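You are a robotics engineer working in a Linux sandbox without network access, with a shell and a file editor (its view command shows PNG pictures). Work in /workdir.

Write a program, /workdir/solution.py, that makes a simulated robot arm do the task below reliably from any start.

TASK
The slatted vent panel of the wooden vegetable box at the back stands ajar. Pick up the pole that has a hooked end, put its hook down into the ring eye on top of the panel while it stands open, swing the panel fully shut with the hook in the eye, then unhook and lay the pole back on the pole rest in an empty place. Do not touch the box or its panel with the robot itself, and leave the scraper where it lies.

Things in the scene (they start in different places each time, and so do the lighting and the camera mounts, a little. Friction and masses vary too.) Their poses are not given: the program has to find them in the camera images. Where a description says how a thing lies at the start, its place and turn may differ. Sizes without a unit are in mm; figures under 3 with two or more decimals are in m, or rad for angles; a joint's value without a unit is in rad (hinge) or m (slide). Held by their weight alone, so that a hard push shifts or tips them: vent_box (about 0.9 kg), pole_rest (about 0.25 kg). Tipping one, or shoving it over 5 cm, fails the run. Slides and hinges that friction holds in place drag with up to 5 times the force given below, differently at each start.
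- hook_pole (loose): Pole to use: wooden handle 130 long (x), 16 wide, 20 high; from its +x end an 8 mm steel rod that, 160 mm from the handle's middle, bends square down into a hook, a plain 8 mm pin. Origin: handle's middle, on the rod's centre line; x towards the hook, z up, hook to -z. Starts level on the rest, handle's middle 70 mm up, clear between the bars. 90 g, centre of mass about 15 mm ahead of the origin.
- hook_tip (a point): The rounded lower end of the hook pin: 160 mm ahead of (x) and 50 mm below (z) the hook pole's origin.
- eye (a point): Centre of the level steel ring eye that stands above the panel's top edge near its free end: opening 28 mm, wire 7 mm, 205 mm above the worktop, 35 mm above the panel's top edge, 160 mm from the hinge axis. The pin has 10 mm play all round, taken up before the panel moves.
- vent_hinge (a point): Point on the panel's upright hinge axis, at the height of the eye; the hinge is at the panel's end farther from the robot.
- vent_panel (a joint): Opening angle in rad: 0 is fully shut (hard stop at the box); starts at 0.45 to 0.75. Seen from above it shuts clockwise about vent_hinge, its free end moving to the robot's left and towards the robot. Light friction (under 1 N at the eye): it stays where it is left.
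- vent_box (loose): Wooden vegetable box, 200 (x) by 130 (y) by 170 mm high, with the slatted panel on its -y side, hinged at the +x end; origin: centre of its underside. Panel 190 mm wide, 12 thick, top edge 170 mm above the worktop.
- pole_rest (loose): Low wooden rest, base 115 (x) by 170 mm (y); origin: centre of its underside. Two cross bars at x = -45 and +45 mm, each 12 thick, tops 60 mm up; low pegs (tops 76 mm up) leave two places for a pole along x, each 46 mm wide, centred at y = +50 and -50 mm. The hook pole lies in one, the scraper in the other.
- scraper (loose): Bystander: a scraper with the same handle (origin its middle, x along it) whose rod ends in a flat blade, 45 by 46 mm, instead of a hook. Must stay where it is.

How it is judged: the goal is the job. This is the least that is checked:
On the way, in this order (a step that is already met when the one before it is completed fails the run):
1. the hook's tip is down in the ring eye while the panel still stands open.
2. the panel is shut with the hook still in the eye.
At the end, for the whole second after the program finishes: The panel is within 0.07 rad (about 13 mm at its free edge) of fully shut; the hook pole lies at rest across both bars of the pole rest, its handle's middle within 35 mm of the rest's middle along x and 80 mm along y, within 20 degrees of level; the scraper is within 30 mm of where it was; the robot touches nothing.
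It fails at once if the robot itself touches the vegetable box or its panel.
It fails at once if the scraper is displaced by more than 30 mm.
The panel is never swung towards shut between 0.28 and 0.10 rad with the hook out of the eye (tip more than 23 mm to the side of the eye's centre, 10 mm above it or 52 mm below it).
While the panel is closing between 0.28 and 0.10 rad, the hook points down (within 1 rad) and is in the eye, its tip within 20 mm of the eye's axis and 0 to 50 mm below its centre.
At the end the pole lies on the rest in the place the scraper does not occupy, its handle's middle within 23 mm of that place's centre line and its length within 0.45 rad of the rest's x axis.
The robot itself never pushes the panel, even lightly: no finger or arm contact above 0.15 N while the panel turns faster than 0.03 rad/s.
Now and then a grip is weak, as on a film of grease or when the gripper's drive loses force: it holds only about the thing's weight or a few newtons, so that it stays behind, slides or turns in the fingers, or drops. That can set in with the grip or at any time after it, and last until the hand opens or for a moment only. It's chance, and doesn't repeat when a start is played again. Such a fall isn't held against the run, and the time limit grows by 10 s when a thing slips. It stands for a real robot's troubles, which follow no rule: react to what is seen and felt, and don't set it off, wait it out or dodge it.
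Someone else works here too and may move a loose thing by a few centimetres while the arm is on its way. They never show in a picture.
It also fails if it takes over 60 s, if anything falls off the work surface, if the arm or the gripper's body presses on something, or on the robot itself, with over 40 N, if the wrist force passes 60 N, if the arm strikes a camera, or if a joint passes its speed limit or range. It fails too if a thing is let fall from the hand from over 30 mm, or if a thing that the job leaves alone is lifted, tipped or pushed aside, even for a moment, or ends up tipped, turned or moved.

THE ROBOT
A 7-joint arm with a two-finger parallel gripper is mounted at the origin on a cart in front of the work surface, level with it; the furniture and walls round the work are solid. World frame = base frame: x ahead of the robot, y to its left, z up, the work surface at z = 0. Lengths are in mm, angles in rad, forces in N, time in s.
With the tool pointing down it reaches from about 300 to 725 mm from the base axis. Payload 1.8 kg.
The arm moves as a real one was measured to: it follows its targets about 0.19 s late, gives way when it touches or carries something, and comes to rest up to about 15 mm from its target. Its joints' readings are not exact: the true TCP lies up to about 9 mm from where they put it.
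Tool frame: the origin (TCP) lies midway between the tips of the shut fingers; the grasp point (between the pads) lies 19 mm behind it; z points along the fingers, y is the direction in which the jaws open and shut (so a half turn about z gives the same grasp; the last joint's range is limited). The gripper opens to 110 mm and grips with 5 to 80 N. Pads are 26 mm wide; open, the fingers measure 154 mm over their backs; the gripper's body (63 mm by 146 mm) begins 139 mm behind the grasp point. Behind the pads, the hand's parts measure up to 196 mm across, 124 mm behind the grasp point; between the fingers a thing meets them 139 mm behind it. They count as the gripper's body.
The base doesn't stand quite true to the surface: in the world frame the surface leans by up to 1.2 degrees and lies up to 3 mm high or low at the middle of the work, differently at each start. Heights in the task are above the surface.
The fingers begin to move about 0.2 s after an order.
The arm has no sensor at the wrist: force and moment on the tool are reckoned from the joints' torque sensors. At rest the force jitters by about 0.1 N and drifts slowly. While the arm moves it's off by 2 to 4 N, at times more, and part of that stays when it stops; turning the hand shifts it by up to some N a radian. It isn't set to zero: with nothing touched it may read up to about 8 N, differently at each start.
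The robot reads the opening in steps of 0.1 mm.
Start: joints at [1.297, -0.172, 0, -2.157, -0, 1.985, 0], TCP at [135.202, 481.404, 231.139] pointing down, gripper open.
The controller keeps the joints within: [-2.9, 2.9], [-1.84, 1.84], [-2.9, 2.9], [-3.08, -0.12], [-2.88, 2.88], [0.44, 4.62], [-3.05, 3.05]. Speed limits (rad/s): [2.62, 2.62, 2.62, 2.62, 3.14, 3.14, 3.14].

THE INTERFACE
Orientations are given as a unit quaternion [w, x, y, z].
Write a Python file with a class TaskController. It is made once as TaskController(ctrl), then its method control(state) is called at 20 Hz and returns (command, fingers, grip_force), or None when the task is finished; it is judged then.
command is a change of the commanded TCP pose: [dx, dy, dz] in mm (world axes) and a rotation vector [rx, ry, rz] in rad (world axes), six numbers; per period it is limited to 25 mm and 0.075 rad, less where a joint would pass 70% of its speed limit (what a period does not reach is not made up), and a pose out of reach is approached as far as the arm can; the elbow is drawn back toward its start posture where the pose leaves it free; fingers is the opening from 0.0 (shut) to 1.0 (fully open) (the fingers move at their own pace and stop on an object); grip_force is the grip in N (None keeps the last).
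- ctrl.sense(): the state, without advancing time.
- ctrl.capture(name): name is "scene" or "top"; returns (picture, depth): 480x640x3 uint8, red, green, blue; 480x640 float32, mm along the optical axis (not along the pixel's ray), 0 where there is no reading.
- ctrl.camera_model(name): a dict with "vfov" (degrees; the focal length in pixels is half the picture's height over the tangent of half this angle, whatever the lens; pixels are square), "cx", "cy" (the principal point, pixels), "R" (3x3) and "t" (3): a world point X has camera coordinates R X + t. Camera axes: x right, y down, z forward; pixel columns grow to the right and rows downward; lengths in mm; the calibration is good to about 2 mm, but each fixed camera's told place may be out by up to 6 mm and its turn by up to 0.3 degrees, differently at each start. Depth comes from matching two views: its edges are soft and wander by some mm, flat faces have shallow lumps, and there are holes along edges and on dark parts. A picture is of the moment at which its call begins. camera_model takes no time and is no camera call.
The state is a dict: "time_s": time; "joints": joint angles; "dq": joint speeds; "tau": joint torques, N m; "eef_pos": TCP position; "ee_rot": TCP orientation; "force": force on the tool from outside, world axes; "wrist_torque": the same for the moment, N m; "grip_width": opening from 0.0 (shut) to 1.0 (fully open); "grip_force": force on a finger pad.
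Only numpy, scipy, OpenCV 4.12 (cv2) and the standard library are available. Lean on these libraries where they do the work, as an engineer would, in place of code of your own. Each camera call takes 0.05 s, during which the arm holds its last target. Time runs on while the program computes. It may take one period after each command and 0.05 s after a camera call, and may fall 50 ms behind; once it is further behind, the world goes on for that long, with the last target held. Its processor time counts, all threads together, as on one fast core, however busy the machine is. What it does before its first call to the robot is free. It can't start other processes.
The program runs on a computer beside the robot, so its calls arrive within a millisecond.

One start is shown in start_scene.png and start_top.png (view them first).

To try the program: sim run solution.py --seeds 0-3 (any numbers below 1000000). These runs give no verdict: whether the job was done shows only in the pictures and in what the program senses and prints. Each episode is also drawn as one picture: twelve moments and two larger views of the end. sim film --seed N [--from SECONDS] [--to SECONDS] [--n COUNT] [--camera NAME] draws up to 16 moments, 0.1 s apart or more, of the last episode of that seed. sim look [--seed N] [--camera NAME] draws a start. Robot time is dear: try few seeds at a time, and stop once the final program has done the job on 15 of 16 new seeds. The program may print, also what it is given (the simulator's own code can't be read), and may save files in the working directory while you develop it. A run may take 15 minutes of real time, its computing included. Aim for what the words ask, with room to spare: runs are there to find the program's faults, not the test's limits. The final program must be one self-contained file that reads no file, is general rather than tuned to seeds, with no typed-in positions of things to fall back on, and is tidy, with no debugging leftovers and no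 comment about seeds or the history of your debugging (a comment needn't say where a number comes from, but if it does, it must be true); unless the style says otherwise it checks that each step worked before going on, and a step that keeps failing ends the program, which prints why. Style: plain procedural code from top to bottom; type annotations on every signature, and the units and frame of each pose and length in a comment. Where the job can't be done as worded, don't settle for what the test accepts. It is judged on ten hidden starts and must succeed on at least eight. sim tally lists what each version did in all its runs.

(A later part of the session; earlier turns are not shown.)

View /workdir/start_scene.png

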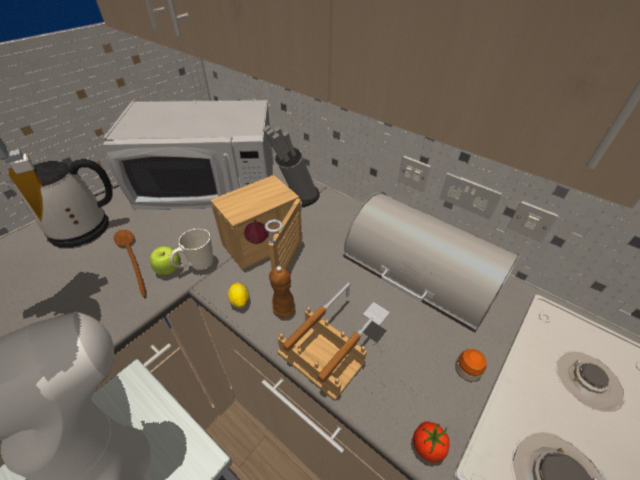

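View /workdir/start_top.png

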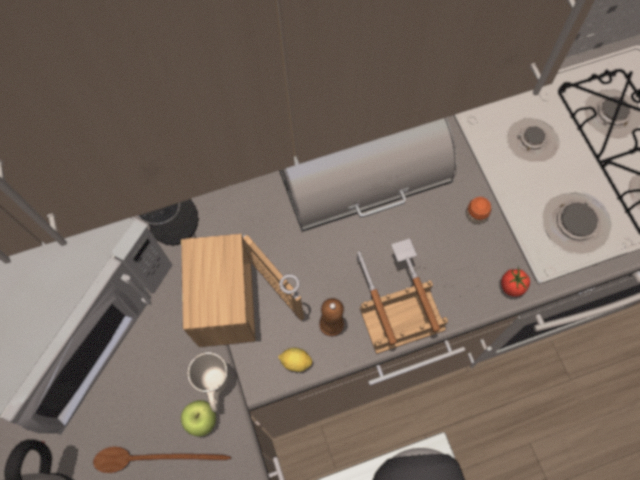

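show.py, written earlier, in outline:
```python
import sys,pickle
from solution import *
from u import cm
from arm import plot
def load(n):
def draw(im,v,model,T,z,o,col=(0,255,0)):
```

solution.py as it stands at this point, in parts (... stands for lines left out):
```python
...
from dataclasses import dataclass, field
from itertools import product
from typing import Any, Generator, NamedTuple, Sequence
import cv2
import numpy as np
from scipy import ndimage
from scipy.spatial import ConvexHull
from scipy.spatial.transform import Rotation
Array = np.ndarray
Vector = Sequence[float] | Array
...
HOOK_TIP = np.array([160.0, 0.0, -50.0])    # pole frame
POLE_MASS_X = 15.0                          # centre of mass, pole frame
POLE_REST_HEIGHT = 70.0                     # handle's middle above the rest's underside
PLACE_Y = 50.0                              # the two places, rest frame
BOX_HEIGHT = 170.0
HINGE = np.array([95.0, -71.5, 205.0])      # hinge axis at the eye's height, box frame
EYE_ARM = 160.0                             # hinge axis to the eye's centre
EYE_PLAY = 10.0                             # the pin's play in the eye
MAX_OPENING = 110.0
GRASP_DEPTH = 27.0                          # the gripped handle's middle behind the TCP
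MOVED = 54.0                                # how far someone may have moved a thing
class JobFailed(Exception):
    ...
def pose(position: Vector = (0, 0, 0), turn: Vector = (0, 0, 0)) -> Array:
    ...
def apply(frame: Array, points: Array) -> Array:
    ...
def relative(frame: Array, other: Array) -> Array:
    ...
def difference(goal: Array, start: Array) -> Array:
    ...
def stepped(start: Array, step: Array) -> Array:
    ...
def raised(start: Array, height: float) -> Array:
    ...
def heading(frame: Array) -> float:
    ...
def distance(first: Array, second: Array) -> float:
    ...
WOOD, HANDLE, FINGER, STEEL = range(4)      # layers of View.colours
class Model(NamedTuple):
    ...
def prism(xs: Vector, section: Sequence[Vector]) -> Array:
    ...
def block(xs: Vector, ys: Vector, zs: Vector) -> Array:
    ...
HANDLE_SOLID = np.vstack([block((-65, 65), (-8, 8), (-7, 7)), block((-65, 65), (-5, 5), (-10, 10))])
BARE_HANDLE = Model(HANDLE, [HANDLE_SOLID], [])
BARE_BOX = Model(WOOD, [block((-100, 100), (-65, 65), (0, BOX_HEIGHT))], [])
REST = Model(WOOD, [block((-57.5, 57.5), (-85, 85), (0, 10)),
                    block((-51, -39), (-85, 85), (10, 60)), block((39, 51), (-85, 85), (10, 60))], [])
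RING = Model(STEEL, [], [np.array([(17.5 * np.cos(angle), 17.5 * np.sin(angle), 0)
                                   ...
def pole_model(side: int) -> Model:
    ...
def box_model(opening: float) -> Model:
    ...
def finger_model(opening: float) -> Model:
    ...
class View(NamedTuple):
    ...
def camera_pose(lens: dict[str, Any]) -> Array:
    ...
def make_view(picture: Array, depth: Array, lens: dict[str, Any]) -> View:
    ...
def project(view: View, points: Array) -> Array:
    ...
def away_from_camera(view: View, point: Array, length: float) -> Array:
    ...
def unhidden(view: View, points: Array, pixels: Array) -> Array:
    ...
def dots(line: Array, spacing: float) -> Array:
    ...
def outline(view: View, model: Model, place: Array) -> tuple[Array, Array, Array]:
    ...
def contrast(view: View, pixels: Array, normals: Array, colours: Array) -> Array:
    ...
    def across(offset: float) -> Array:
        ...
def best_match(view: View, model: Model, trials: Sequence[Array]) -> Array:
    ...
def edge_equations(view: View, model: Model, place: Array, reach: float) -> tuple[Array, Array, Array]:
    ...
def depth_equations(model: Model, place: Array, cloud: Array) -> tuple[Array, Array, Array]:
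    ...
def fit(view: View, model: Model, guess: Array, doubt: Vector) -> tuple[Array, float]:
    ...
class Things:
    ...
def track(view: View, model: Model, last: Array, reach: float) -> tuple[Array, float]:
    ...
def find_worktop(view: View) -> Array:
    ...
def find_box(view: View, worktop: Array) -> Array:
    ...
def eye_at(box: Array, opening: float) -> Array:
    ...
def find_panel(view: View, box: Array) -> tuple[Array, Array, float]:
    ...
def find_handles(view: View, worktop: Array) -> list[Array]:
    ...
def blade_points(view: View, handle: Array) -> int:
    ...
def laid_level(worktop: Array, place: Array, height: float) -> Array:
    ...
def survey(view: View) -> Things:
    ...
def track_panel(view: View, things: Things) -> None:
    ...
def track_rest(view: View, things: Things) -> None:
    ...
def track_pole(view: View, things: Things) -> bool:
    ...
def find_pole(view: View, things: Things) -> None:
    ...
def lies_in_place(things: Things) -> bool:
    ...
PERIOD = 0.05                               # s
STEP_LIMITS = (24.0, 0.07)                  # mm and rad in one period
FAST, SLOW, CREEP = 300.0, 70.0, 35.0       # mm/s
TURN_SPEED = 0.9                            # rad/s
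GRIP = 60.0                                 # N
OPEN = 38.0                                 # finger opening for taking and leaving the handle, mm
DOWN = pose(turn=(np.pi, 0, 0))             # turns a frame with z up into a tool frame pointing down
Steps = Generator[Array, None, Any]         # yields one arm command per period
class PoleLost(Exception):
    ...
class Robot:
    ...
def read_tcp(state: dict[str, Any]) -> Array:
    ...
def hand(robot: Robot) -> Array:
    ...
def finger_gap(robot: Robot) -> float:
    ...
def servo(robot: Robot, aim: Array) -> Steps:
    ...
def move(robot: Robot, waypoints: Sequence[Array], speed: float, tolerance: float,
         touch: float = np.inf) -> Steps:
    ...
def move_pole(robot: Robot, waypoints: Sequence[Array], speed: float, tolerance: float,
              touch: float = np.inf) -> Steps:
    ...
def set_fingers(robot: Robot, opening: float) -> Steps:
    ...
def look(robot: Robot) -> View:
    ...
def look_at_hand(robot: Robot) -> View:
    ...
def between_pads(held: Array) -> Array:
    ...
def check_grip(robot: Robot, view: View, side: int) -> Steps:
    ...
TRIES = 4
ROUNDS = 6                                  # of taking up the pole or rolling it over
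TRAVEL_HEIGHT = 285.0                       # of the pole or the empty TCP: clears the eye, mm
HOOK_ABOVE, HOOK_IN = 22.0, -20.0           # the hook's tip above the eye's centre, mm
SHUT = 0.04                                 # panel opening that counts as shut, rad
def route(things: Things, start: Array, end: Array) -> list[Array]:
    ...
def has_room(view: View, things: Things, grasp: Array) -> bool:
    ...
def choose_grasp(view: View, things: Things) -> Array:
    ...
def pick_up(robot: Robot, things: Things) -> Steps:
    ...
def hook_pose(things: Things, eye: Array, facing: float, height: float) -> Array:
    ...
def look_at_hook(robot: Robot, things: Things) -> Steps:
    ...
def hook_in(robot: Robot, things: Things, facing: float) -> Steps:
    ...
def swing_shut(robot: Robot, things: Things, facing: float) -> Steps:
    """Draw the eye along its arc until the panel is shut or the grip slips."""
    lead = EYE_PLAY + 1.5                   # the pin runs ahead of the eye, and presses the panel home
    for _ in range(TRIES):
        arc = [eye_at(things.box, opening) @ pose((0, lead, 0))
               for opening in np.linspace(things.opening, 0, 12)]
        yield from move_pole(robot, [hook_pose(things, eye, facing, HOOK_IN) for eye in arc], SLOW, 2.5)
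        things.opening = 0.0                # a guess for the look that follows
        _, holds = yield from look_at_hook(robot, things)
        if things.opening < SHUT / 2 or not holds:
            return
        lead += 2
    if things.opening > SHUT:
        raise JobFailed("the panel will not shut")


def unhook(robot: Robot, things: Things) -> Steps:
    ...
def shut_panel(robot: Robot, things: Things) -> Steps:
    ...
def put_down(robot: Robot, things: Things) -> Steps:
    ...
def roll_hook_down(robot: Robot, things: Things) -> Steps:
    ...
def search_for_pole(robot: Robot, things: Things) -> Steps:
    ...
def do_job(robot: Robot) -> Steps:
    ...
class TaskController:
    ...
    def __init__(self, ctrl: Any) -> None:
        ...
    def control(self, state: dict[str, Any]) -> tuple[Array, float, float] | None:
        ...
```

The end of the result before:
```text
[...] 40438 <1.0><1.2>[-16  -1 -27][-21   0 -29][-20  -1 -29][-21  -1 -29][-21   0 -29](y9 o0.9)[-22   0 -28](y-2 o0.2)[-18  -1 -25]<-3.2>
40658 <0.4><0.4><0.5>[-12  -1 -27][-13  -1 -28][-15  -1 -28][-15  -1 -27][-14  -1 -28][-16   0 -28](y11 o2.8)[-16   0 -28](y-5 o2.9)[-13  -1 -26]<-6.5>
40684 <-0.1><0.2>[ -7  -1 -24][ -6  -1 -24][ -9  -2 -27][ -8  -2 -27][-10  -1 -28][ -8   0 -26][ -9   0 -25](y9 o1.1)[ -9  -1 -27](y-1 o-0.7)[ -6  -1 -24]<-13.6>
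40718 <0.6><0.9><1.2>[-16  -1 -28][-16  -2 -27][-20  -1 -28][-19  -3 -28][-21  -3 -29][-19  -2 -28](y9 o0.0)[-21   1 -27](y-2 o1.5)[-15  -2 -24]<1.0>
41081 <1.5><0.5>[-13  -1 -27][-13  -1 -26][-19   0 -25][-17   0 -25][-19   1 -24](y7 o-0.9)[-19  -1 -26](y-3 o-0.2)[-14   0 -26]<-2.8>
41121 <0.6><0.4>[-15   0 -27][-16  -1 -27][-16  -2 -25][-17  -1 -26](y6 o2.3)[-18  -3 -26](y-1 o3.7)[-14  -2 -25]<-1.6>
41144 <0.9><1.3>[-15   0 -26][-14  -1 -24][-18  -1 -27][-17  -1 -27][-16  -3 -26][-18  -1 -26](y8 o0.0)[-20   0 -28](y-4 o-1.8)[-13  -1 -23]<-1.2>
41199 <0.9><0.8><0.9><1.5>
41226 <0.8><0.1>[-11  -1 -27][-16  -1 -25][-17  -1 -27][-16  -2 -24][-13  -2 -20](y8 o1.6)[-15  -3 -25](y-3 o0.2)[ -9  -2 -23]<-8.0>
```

```bash
cd /workdir; sed -i 's/lead = EYE_PLAY + 1.5  /lead = EYE_PLAY + 1    /' solution.py
cat > drop.py <<'E'

_T2=TaskController
WHEN={'41199':lambda st,g:g>.35,                                  # just lifted
      '40266':lambda st,g:st['eef_pos'][1]>-170 and st['eef_pos'][2]>200,   # in transit
      '40385':lambda st,g:st['eef_pos'][1]>-130 and st['eef_pos'][2]>200,
      '40386':lambda st,g:g>7.6,                                  # hook in the eye
      '41226':lambda st,g:g>1.7,'39363':lambda st,g:st['eef_pos'][1]>-150 and st['eef_pos'][2]>200,'41239':lambda st,g:g>12 and st['eef_pos'][1]<-80}
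class TaskController(_T2):
    t0=None;td=None
    def control(s,st):
        r=super().control(st)
        if r is None: return r
        if s.t0 is None and st['grip_force']>30: s.t0=st['time_s']
        if s.t0 and s.td is None and WHEN[s.name](st,st['time_s']-s.t0): s.td=st['time_s'];print('FORCED DROP',st['eef_pos'].round())
        if s.td and st['time_s']<s.td+.2: r=(r[0],.2,r[2])
        return r
E
cat solution.py hook.py drop.py > dev.py; sim run dev.py --seeds 19,14,39,15 | grep -v " grip "
```

```text
seed 19: ran (41.19 s, 5.29 s of it while the program computed)
  peaks (forces smoothed over 0.04 s; joint_speed as a share of its limit): {'wrist_N': 4.66, 'joint_speed': 0.26}
  printed:
    log 41199
    5.0    pick [ -2.7  -8.9 -54.8] [-3.7  8.3 -8.6] [ 11.1 -50.   69.1]
    7.6    pick [1.6 2.  0.3] [-4.9  7.5 -8.5] [ 10.5 -50.   68.7]
    8.7 FORCED DROP [ 440. -311.   41.]
    10.1 The pole has got away; looking for it.
    13.2    found [(np.float64(0.95), 0), (np.float64(0.87), -1), (np.float64(0.87), 1), (np.float64(0.65), 0), (np.float64(0.65), -1), (np.float64(0.66), 1)] [ 425.87 -296.74   70.38   -0.     -0.      0.23]
    16.8    pick [  1.   -1.8 -66.5] [-4.1  8.2 -6.8] [  7.8 -44.   68.3]
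    18.6    pick [-2.5 -0.   2.1] [-5.5  7.2 -7.5] [  8.2 -44.2  68.4]
    24.1    tip [-5.9  7.4 21.4] 0.573 [-7.  10.2 -2.3] [565.4 239.4  -4.7]
    25.1    tip [ 1.5 -0.2 22.7] 0.573 [-7.3  9.4 -1.7] [565.  238.7  -4.1]
    27.2    tip [ -2.3  -1.4 -19.9] 0.574 [-7.8  9.  -2. ] [565.2 238.7  -4.3]
    30.0    tip [ -0.7   8.9 -22.6] 0.017 [-9.7  7.  -2.4] [564.7 238.8  -4.7]
    31.9    tip [-0.3  0.3 23.7] 0.011 [-9.8  7.7 -1.8] [565.  239.5  -4.5]
    37.6    touch [ 0.7  0.3 -2.4]
    39.4    placed [-0.89 -0.88 -0.76 -0.   -0.    0.  ]
    39.4 Done: the panel is shut and the pole lies on the rest.
seed 14: stopped at 60.00 s: out of time (60.0 s, 8.2 s of it while the program computed)
  peaks (forces smoothed over 0.04 s; joint_speed as a share of its limit): {'wrist_N': 10.23, 'joint_speed': 0.31}
  printed:
    log 40266
    4.8    pick [ -3.5  -8.5 -63.6] [-3.3  8.9 -0.5] [ 0.8 50.2 69.2]
    7.5    pick [ 0.8 -0.5 -0.6] [-4.9  8.3  1.3] [ 1.1 50.5 69.1]
    10.7 FORCED DROP [ 475. -169.  259.]
    11.2 The pole has got away; looking for it.
    13.1    found [(np.float64(0.8), 0), (np.float64(0.8), -1), (np.float64(0.8), 1), (np.float64(0.57), 0), (np.float64(0.57), -1), (np.float64(0.55), 1)] [432.47  -6.3   25.21   0.01  -0.17  -0.03]
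    15.7    pick [  6.9   1.5 -62.1] [-6.3  5.3  2.8] [-34.3 284.8  19.6]
    17.6    touch [-0.5  1.2 -1.7]
    17.6    pick [-0.4  1.5 -2.5] [-6.5  5.4  3.1] [-32.9 285.3  19.7]
    22.0    tip [ 1.3  5.5 24.9] 0.452 [-7.1  6.   4.9] [647.6 239.7   1.3]
    23.4    tip [-1.2  0.9 21.6] 0.452 [-6.9  5.7  5.4] [647.6 239.6   1.4]
    25.4    tip [ -2.7  -1.2 -18.2] 0.47 [-7.   5.4  5.9] [647.8 240.9   1.2]
    27.1    tip [ 3.5  1.4 18.4] 0.462 [-7.4  5.   5.5] [647.6 240.    1.3]
    34.6    placed [-1.75  0.25 -0.17 -0.    0.    0.03]
    36.1    pick [ -6.8   0.2 -65. ] [-5.7  8.3  4. ] [-1.1 49.9 69.3]
    37.9    pick [-0.6  0.9 -0.3] [-5.1  7.6  3.3] [-1.  50.5 69.1]
    43.1    tip [-5.5  4.4 18.7] 0.459 [-6.4  6.7  4.4] [647.7 240.    1.3]
    50.2    placed [-0.72 -0.35 -0.63  0.   -0.   -0.01]
    51.6    pick [ -0.5  -1.8 -64.1] [-5.6  8.4  3.4] [-2.  49.3 69. ]
    53.4    pick [-1.2  1.6 -0.5] [-5.3  7.5  3.4] [-2.  49.5 69. ]
    58.6    tip [-4.5  5.2 19.1] 0.453 [-6.6  6.2  3.2] [647.2 239.1   1.9]
    59.8    tip [ 0.7  0.3 21.7] 0.454 [-7.7  5.2  3.3] [647.2 239.3   1.8]
seed 39: ran (53.23 s, 6.68 s of it while the program computed)
  peaks (forces smoothed over 0.04 s; joint_speed as a share of its limit): {'wrist_N': 17.82, 'joint_speed': 0.32}
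  printed:
    log 40385
    4.7    pick [  4.7  -6.  -64.7] [4.6 3.5 1.6] [ 4.4 51.  69.5]
    7.4    pick [ 2.  -0.2  0.2] [4.1 2.4 2.2] [ 4.8 50.9 69.3]
    10.8 FORCED DROP [ 468. -123.  248.]
    11.3 The pole has got away; looking for it.
    13.1    found [(np.float64(0.85), 0), (np.float64(0.84), -1), (np.float64(0.84), 1), (np.float64(0.63), 0), (np.float64(0.63), -1), (np.float64(0.62), 1)] [436.32  19.87  25.98  -0.01  -0.15  -0.23]
    15.8    no fingers 0.45
    15.8    pick [  8.   -1.2 -61. ] [4.5 2.8 2.3] [-70.7 310.   19.2]
    17.5    touch [-1.1  1.2 -4.1]
    17.6    no fingers 0.4
    17.6    pick [ 2.2  0.7 -3.7] [4.5 2.8 2.3] [-70.3 310.   19.3]
    19.3    no fingers 0.35
    26.8    placed [-1.   -0.   -0.07 -0.   -0.    0.03]
    28.3    pick [ -6.    0.8 -65.3] [3.6 3.4 1.9] [ 3.3 50.3 69.6]
    30.1    pick [ 0.2  0.2 -1.5] [4.9 2.9 1.4] [ 3.5 50.  69.5]
    35.2    tip [ 0.3  4.7 21.2] 0.665 [3.7 1.9 2.1] [661.1 227.9   5.9]
    36.1    tip [-0.2  0.1 21.5] 0.664 [3.1 1.4 3. ] [661.1 227.7   6.1]
    38.2    tip [ -0.7  -0.6 -20.3] 0.641 [4.3 2.9 3.2] [661.2 227.4   5.4]
    41.1    tip [  2.1  10.1 -21.4] 0.022 [4.8 4.1 4.8] [661.  228.1   5.3]
    42.0    tip [ -0.    9.6 -20.4] 0.001 [4.3 3.8 2.7] [661.1 229.3   5.2]
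    43.8    tip [ 1.8  3.9 19.2] 0.019 [4.7 6.1 3.4] [661.3 231.3   5.3]
    51.4    placed [-0.36 -0.23 -0.29 -0.   -0.    0.01]
    51.4 Done: the panel is shut and the pole lies on the rest.
seed 15: ran (44.07 s, 5.32 s of it while the program computed)
  peaks (forces smoothed over 0.04 s; joint_speed as a share of its limit): {'wrist_N': 14.08, 'joint_speed': 0.26}
  printed:
    log 40386
    4.9    pick [ -2.5  -4.4 -59.2] [-2.4  3.2 -3.9] [  3.1 -49.8  69.1]
    7.5    pick [ 0.5  1.  -1.4] [-3.8  2.1 -1.2] [  3.1 -49.8  69.1]
    12.6    tip [-2.2  4.6 17.3] 0.452 [-3.1  1.4  1.8] [609.9 127.4  -0.1]
    15.9 FORCED DROP [ 432. -322.   78.]
    16.4    touch [-1.2  0.6 -9.8]
    17.0    touch [ -2.1   1.  -31.7]
    18.8    placed [ 2.41 -0.07 -0.69  0.    0.   -0.  ]
    20.3    pick [ -0.7  -2.9 -61.1] [-3.7  3.  -1.8] [  3.5 -49.8  69.1]
    22.1    pick [-1.2  1.2 -1.3] [-3.7  2.4 -0.8] [  3.  -49.9  69.1]
    27.3    tip [-2.  4. 21.] 0.453 [-3.3  1.3  1.2] [609.8 127.3  -0. ]
    28.4    tip [ 1.7  0.1 22.8] 0.454 [-3.6  0.7  1.9] [609.5 127.    0.4]
    30.3    tip [ -2.5  -1.  -20.3] 0.452 [-3.5 -0.1  1.4] [610.6 127.9  -0.5]
    32.9    tip [ -1.   11.3 -22.2] 0.007 [-4.1 -0.7  2.2] [609.2 127.8  -0.5]
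    34.8    tip [ 2.4  1.2 20.8] 0.005 [-4.1  1.4  3.5] [608.7 128.    0.1]
    42.2    placed [-1.05 -0.23 -0.37 -0.   -0.    0.01]
    42.2 Done: the panel is shut and the pole lies on the rest.
seed 14 drawn, picture: /workdir/pics/film_60_14.png
seed 15 drawn, picture: /workdir/pics/film_60_15.png
seed 19 drawn, picture: /workdir/pics/film_60_19.png
seed 39 drawn, picture: /workdir/pics/film_60_39.png
4 run
```

```bash
cd /workdir; cat > t10.py <<'E'
from show import *
import solution
def run(g):
    try:
        while True: next(g)
    except StopIteration as e: return e.value
def replay(n,times):
    log,S=load(n);t=survey(S[0][2]);T=read_tcp(S[0][0]);r=Robot(None,S[0][0],[T]*3,T,T);ims=[]
    g=np.array([(l[0]['time_s'],l[0]['grip_force'],l[0]['grip_width']*110) for l in log]);print('dips',g[(g[:,1]<50)&(g[:,2]<20)&(g[:,2]>8)].round(1).tolist())
    for i,(st,pic,v) in enumerate(S):
        if st['time_s']<2: continue
        r.state=st;solution.look=lambda robot:v;look_at_hand(r);gr=st['grip_force']>1 and st['grip_width']>.06
        if gr:
            if r.held is None: r.held=pose((-15,0,-25),(np.pi,0,0))
            print(n,round(st['time_s'],1),end='');run(check_grip(r,v,0))
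        else: r.held=None
        if any(abs(st['time_s']-x)<.06 for x in times):
            if not gr: find_pole(v,t)
            P=hand(r)@r.held if gr else t.pole
            o=project(v,apply(P,np.array([40,0,0.]))).astype(int)-[75,55];sl=np.s_[o[1]:o[1]+110,o[0]:o[0]+150];z=4
            im=cv2.resize(pic[sl][...,::-1],None,fx=z,fy=z,interpolation=2);raw=im.copy();draw(im,v,pole_model(0 if gr else t.side),P,z,o)
            ims.append(np.hstack([raw,im,cv2.resize(cm(v.colours[...,3],-.6,.4)[sl],None,fx=z,fy=z,interpolation=0)]))
    return ims
if __name__=='__main__':
    ims=[]
    for a in sys.argv[1:]:
        n,p=a.split(':');ims+=replay(n,[float(x) for x in p.split(',') if x])
    cv2.imwrite('a.png',np.vstack(ims))
E
python3 t10.py 40386:12.6 40266:13.1,43.1 40385:13.1
```

View /workdir/a.png

```text
dips [[9.4, 34.6, 13.3], [9.5, 29.8, 13.5], [9.5, 29.3, 13.5], [9.6, 29.2, 13.5], [9.6, 29.2, 13.5], [9.7, 29.2, 13.5], [9.7, 29.2, 13.5], [9.8, 29.2, 13.5], [9.8, 29.2, 13.5], [9.9, 29.2, 13.5], [9.9, 29.2, 13.5], [10.0, 29.2, 13.5], [10.0, 29.2, 13.5], [10.1, 29.2, 13.5], [10.1, 29.2, 13.5], [10.2, 29.2, 13.5], [10.2, 29.2, 13.5], [10.3, 29.2, 13.5], [10.3, 29.2, 13.5], [10.4, 29.2, 13.5], [10.4, 29.2, 13.5], [10.5, 29.2, 13.5], [10.5, 29.2, 13.5], [10.6, 29.2, 13.5], [10.6, 29.2, 13.5], [10.7, 29.2, 13.5], [10.7, 29.2, 13.5], [10.8, 29.2, 13.5], [10.8, 29.2, 13.5], [10.9, 29.2, 13.5], [10.9, 29.2, 13.5], [11.0, 29.2, 13.5], [11.0, 29.2, 13.5], [11.1, 29.2, 13.5], [11.1, 29.2, 13.5], [11.2, 29.2, 13.5], [11.2, 29.2, 13.5], [11.3, 29.2, 13.5], [11.3, 29.2, 13.5], [11.4, 29.2, 13.5], [11.4, 29.2, 13.5], [11.5, 29.2, 13.5], [11.5, 29.2, 13.5], [11.6, 29.2, 13.5], [11.6, 29.2, 13.5], [11.7, 29.2, 13.5], [11.7, 29.2, 13.5], [11.8, 29.2, 13.5], [11.8, 29.2, 13.5], [11.9, 29.2, 13.5], [11.9, 29.2, 13.5], [12.0, 29.2, 13.5], [12.0, 29.2, 13.5], [12.1, 29.2, 13.5], [12.1, 29.2, 13.5], [12.2, 29.2, 13.5], [12.2, 29.2, 13.5], [12.3, 29.2, 13.5], [12.3, 29.2, 13.5],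 [12.4, 29.2, 13.5], [12.4, 29.2, 13.5], [12.5, 29.2, 13.5], [12.5, 29.2, 13.5], [12.6, 29.2, 13.5], [12.6, 29.2, 13.5], [13.0, 29.2, 13.5], [13.1, 29.2, 13.5], [13.1, 29.2, 13.5], [13.2, 29.2, 13.5], [13.2, 29.2, 13.5], [13.3, 29.2, 13.5], [13.3, 29.2, 13.5], [13.4, 29.2, 13.5], [13.4, 29.2, 13.5], [13.5, 29.2, 13.5], [13.5, 29.2, 13.5], [13.6, 29.2, 13.5], [13.6, 29.2, 13.5], [13.7, 29.2, 13.5], [13.7, 29.2, 13.5], [13.8, 29.2, 13.5], [13.8, 29.2, 13.5], [13.9, 29.2, 13.5], [13.9, 29.2, 13.5], [14.0, 29.2, 13.5], [14.0, 29.2, 13.5], [14.1, 29.2, 13.5], [14.1, 29.2, 13.5], [14.2, 29.2, 13.5], [14.2, 29.2, 13.5], [14.3, 29.2, 13.5], [14.3, 29.2, 13.5], [14.4, 29.2, 13.5], [14.4, 29.2, 13.5], [14.5, 29.2, 13.5], [14.5, 29.2, 13.5], [14.6, 29.2, 13.5], [14.6, 29.2, 13.5], [14.7, 29.2, 13.5], [14.7, 29.2, 13.5], [14.8, 29.2, 13.5], [14.8, 29.2, 13.5], [14.9, 29.2, 13.5], [14.9, 29.2, 13.5], [15.0, 29.2, 13.5], [15.0, 29.2, 13.5], [15.1, 29.2, 13.5], [15.1, 29.2, 13.5], [15.2, 29.2, 13.5], [15.2, 29.2, 13.5], [15.3, 29.2, 13.5], [15.3, 29.2, 13.5], [15.4, 29.2, 13.5], [15.4, 29.2, 13.5], [15.5, 29.2, 13.5], [15.5, 29.2, 13.5], [15.9, 29.2, 13.5], [16.0, 29.2, 13.5], [16.0, 29.2, 13.5], [16.1, 29.2, 13.5], [16.1, 29.2, 13.5], [16.2, 0.0, 18.6], [16.4, 24.5, 12.9], [17.3, 0.0, 17.6], [22.9, 48.7, 13.0]]
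40386 9.2   grip [ 3.2 -1.   1. ] [0. 0. 0.] 0.94 60 [-11.8  -1.  -24. ]
40386 12.6   grip [-2.4 -0.6  0. ] [ 0. -0. -0.] 0.84 29 [-14.3  -1.7 -24. ]
40386 15.5   grip [3.  0.8 1.5] [-0.  0.  0.] 0.9 29 [-11.3  -0.9 -22.4]
40386 23.9   grip [ 3.4 -0.7 -0.3] [0. 0. 0.] 0.98 60 [-11.6  -0.7 -25.3]
40386 27.3   grip [-2.6 -1.1 -0.8] [ 0. -0. -0.] 0.82 60 [-14.2  -1.8 -26. ]
40386 28.4   grip [ 0.2 -0.2  0.4] [-0. -0. -0.] 0.86 60 [-13.9  -1.9 -25.6]
40386 30.3   grip [-0.  -0.4 -0.2] [-0. -0.  0.] 0.78 60 [-14.   -2.4 -25.8]
40386 32.9   grip [-0.4 -0.1  0.7] [-0. -0. -0.] 0.86 60 [-14.3  -2.5 -25.1]
40386 34.8   grip [0.2 1.  1.6] [-0.  0.  0.] 0.82 60 [-14.1  -1.5 -23.5]
40386 37.9   grip [4.  0.2 1.2] [-0.  0.  0.] 0.92 60 [-10.2  -1.3 -22.3]
dips [[11.0, 0.0, 18.6], [11.2, 0.0, 12.8], [11.5, 0.0, 9.5], [39.9, 26.0, 13.5], [39.9, 20.3, 13.8], [40.0, 19.7, 13.8], [40.0, 19.6, 13.8], [40.1, 19.6, 13.8], [40.1, 19.6, 13.8], [40.2, 19.6, 13.8], [40.2, 19.6, 13.8], [40.3, 19.6, 13.8], [40.3, 19.6, 13.8], [40.4, 19.6, 13.8], [40.4, 19.6, 13.8], [40.5, 19.6, 13.8], [40.5, 19.6, 13.8], [40.6, 19.6, 13.8], [40.6, 19.6, 13.8], [40.7, 19.6, 13.8], [40.7, 19.6, 13.8], [40.8, 19.6, 13.8], [40.8, 19.6, 13.8], [40.9, 19.6, 13.8], [40.9, 19.6, 13.8], [41.0, 19.6, 13.8], [41.0, 19.6, 13.8], [41.1, 19.6, 13.8], [41.1, 19.6, 13.8], [41.2, 19.6, 13.8], [41.2, 19.6, 13.8], [41.3, 19.6, 13.8], [41.3, 19.6, 13.8], [41.4, 19.6, 13.8], [41.4, 19.6, 13.8], [41.5, 19.6, 13.8], [41.5, 19.6, 13.8], [41.6, 19.6, 13.8], [41.6, 19.6, 13.8], [41.7, 19.6, 13.8], [41.7, 19.6, 13.8], [41.8, 19.6, 13.8], [41.8, 19.6, 13.8], [41.9, 19.6, 13.8], [41.9, 19.6, 13.8], [42.0, 19.6, 13.8], [42.0, 19.6, 13.8], [42.1, 19.6, 13.8], [42.1, 19.6, 13.8], [42.2, 19.6, 13.8], [42.2, 19.6, 13.8], [42.3, 19.6, 13.8], [42.3, 19.6, 13.8], [42.4, 19.6, 13.8], [42.4, 19.6, 13.8], [42.5, 19.6, 13.8], [42.5, 19.6, 13.8], [42.6, 19.6, 13.8], [42.6, 19.6, 13.8], [42.7, 19.6, 13.8], [42.7, 19.6, 13.8], [42.8, 19.6, 13.8], [42.8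, 19.6, 13.8], [42.9, 19.6, 13.8], [42.9, 19.6, 13.8], [43.0, 19.6, 13.8], [43.0, 19.6, 13.8], [43.1, 19.6, 13.8], [43.5, 19.6, 13.8], [43.6, 19.6, 13.8], [43.6, 19.6, 13.8], [43.7, 19.6, 13.8], [43.7, 19.6, 13.8], [43.8, 19.6, 13.8], [43.8, 19.6, 13.8], [43.9, 19.6, 13.8], [43.9, 19.6, 13.8], [44.0, 19.6, 13.8], [44.0, 19.6, 13.8], [44.1, 19.6, 13.8], [44.1, 19.6, 13.8], [44.2, 19.6, 13.8], [44.2, 19.6, 13.8], [44.3, 19.6, 13.8], [44.3, 19.6, 13.8], [44.4, 19.6, 13.8], [44.4, 19.6, 13.8], [44.5, 19.6, 13.8], [44.5, 19.6, 13.8], [44.6, 19.6, 13.8], [44.6, 19.6, 13.8], [44.7, 19.6, 13.8], [44.7, 19.6, 13.8], [44.8, 19.6, 13.8], [44.8, 19.6, 13.8], [44.9, 19.6, 13.8], [44.9, 19.6, 13.8], [45.0, 19.6, 13.8], [45.0, 19.6, 13.8], [45.1, 19.6, 13.8], [45.1, 19.6, 13.8], [45.2, 19.6, 13.8], [45.2, 19.6, 13.8], [45.3, 19.6, 13.8], [45.3, 19.6, 13.8], [45.4, 19.6, 13.8], [45.4, 19.6, 13.8], [45.5, 19.6, 13.8], [45.5, 19.6, 13.8], [45.6, 19.6, 13.8], [45.6, 19.6, 13.8], [45.7, 19.6, 13.8], [45.7, 19.6, 13.8], [45.8, 19.6, 13.8], [45.8, 19.6, 13.8], [45.9, 19.6, 13.8], [45.9, 19.6, 13.8], [46.0, 19.6, 13.8], [46.0, 19.6, 13.8], [46.1, 19.6, 13.8], [46.1, 19.6, 13.8], [46.5, 19.6, 13.8], [46.6, 19.6, 13.8], [46.6, 19.6, 13.8], [46.6, 19.6, 13.8], [46.7, 19.6, 13.8], [46.8, 19.6, 13.8], [46.8, 19.6, 13.8], [46.8, 19.6, 13.8], [46.9, 19.6, 13.8], [47.0, 19.6, 13.8], [47.0, 19.6, 13.8], [47.0, 19.6, 13.8], [47.1, 19.6, 13.8], [47.2, 19.6, 13.8], [47.2, 19.6, 13.8], [47.2, 19.6, 13.8], [47.3, 19.6, 13.8], [47.4, 19.6, 13.8], [47.4, 19.6, 13.8], [47.4, 19.6, 13.8], [47.5, 19.6, 13.8], [47.6, 19.6, 13.8], [47.6, 19.6, 13.8], [47.6, 19.6, 13.8], [47.7, 19.6, 13.8], [47.8, 19.6, 13.8], [47.8, 19.6, 13.8], [47.8, 19.6, 13.8], [47.9, 19.6, 13.8], [48.0, 19.6, 13.8], [48.0, 19.6, 13.8], [48.0, 19.6, 13.8], [48.1, 19.6, 13.8], [48.2, 19.6, 13.8], [48.2, 19.6, 13.8], [48.2, 19.6, 13.8], [48.3, 19.6, 13.8], [48.4, 19.6, 13.8], [48.4, 19.6, 13.8], [48.4, 19.6, 13.8], [48.5, 19.6, 13.8], [48.6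, 19.6, 13.8], [48.6, 19.6, 13.8], [48.6, 19.6, 13.8], [54.2, 46.9, 12.9]]
40266 9.3   grip [ 0.4 -1.   1. ] [-0.  0.  0.] 0.92 60 [-14.6  -1.  -24. ]
   found [(np.float64(0.8), 0), (np.float64(0.79), -1), (np.float64(0.79), 1), (np.float64(0.55), 0), (np.float64(0.55), -1), (np.float64(0.57), 1)] [432.4  -6.3  25.2   0.   -0.2  -0. ]
40266 17.6   grip [15.  -1.   8.9] [ 0.  0. -0.] 0.81 3 [  0.   -1.  -16.1]
40266 19.4   grip [-1.2  0.8  1.5] [-0. -0.  0.] 0.74 60 [ -1.1  -0.2 -14.6]
40266 22.0   grip [-1.4 -0.5 -0.6] [ 0. -0. -0.] 0.84 60 [ -2.5  -0.7 -15.2]
40266 23.4   grip [-0.2 -0.3  0.6] [0. 0. 0.] 0.8 60 [ -2.7  -1.  -14.6]
40266 25.4   grip [-1.  -1.3  1.6] [-0.  0.  0.] 0.79 60 [ -3.7  -2.3 -13.1]
40266 27.1   grip [ 0.4  0.6 -1.4] [-0. -0. -0.] 0.82 60 [ -3.4  -1.8 -14.5]
40266 30.2   grip [6.5 0.3 1.6] [-0.  0.  0.] 0.9 60 [  3.2  -1.5 -12.8]
40266 39.7   grip [ 0.2 -1.  -2.1] [0. 0. 0.] 0.9 60 [-14.8  -1.  -27.1]
40266 43.1   grip [-2.7  0.9 -1. ] [ 0. -0. -0.] 0.84 20 [-17.5  -0.1 -28.1]
40266 46.1   grip [ 3.7 -1.2  3.1] [-0. -0.  0.] 0.92 20 [-13.8  -1.3 -25. ]
40266 55.2   grip [ 0.1 -1.3 -1.9] [0. 0. 0.] 0.94 60 [-14.9  -1.3 -26.9]
dips [[11.0, 0.0, 18.6], [11.2, 0.0, 12.8], [11.5, 0.0, 9.5]]
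40385 9.2   grip [ 2.5 -0.9 -1. ] [ 0. -0.  0.] 0.91 60 [-12.5  -0.9 -26. ]
   found [(np.float64(0.85), 0), (np.float64(0.85), -1), (np.float64(0.85), 1), (np.float64(0.63), 0), (np.float64(0.63), -1), (np.float64(0.62), 1)] [436.3  19.9  26.   -0.   -0.1  -0.2]
   no fingers 0.4
   no fingers 0.4
40385 17.6   grip [29.1  0.5 12.6] [ 0.  0. -0.] 0.83 9 [ 14.1   0.5 -12.4]
   no fingers 0.3
40385 19.3   grip [-0.8  2.7  2.6] [ 0. -0.  0.] 0.82 60 [13.2  3.2 -9.8]
40385 22.4   grip [ 3.1 -3.8 -0.4] [-0. -0.  0.] 0.78 60 [ 16.4  -0.6 -10.2]
40385 31.9   grip [ 1.4 -0.4 -1.8] [ 0. -0.  0.] 0.86 60 [-13.6  -0.4 -26.8]
40385 35.2   grip [-0.7 -2.   1.2] [ 0.  0. -0.] 0.89 60 [-14.3  -2.4 -25.6]
40385 36.1   grip [ 0.7 -0.1  0.3] [ 0. -0. -0.] 0.82 60 [-13.6  -2.4 -25.3]
40385 38.2   grip [0.  0.9 2. ] [-0.  0.  0.] 0.76 60 [-13.6  -1.6 -23.3]
40385 41.1   grip [-0.7  1.4  1.8] [-0. -0.  0.] 0.83 60 [-14.3  -0.2 -21.5]
40385 42.0   grip [ 0.3  0.3 -2.3] [0. 0. 0.] 0.85 60 [-14.    0.1 -23.7]
40385 43.8   grip [-0.   1.2  0.4] [ 0. -0. -0.] 0.85 60 [-14.    1.3 -23.3]
40385 47.0   grip [ 1.8 -1.9 -0.5] [-0.  0.  0.] 0.96 60 [-12.3  -0.6 -23.8]
```

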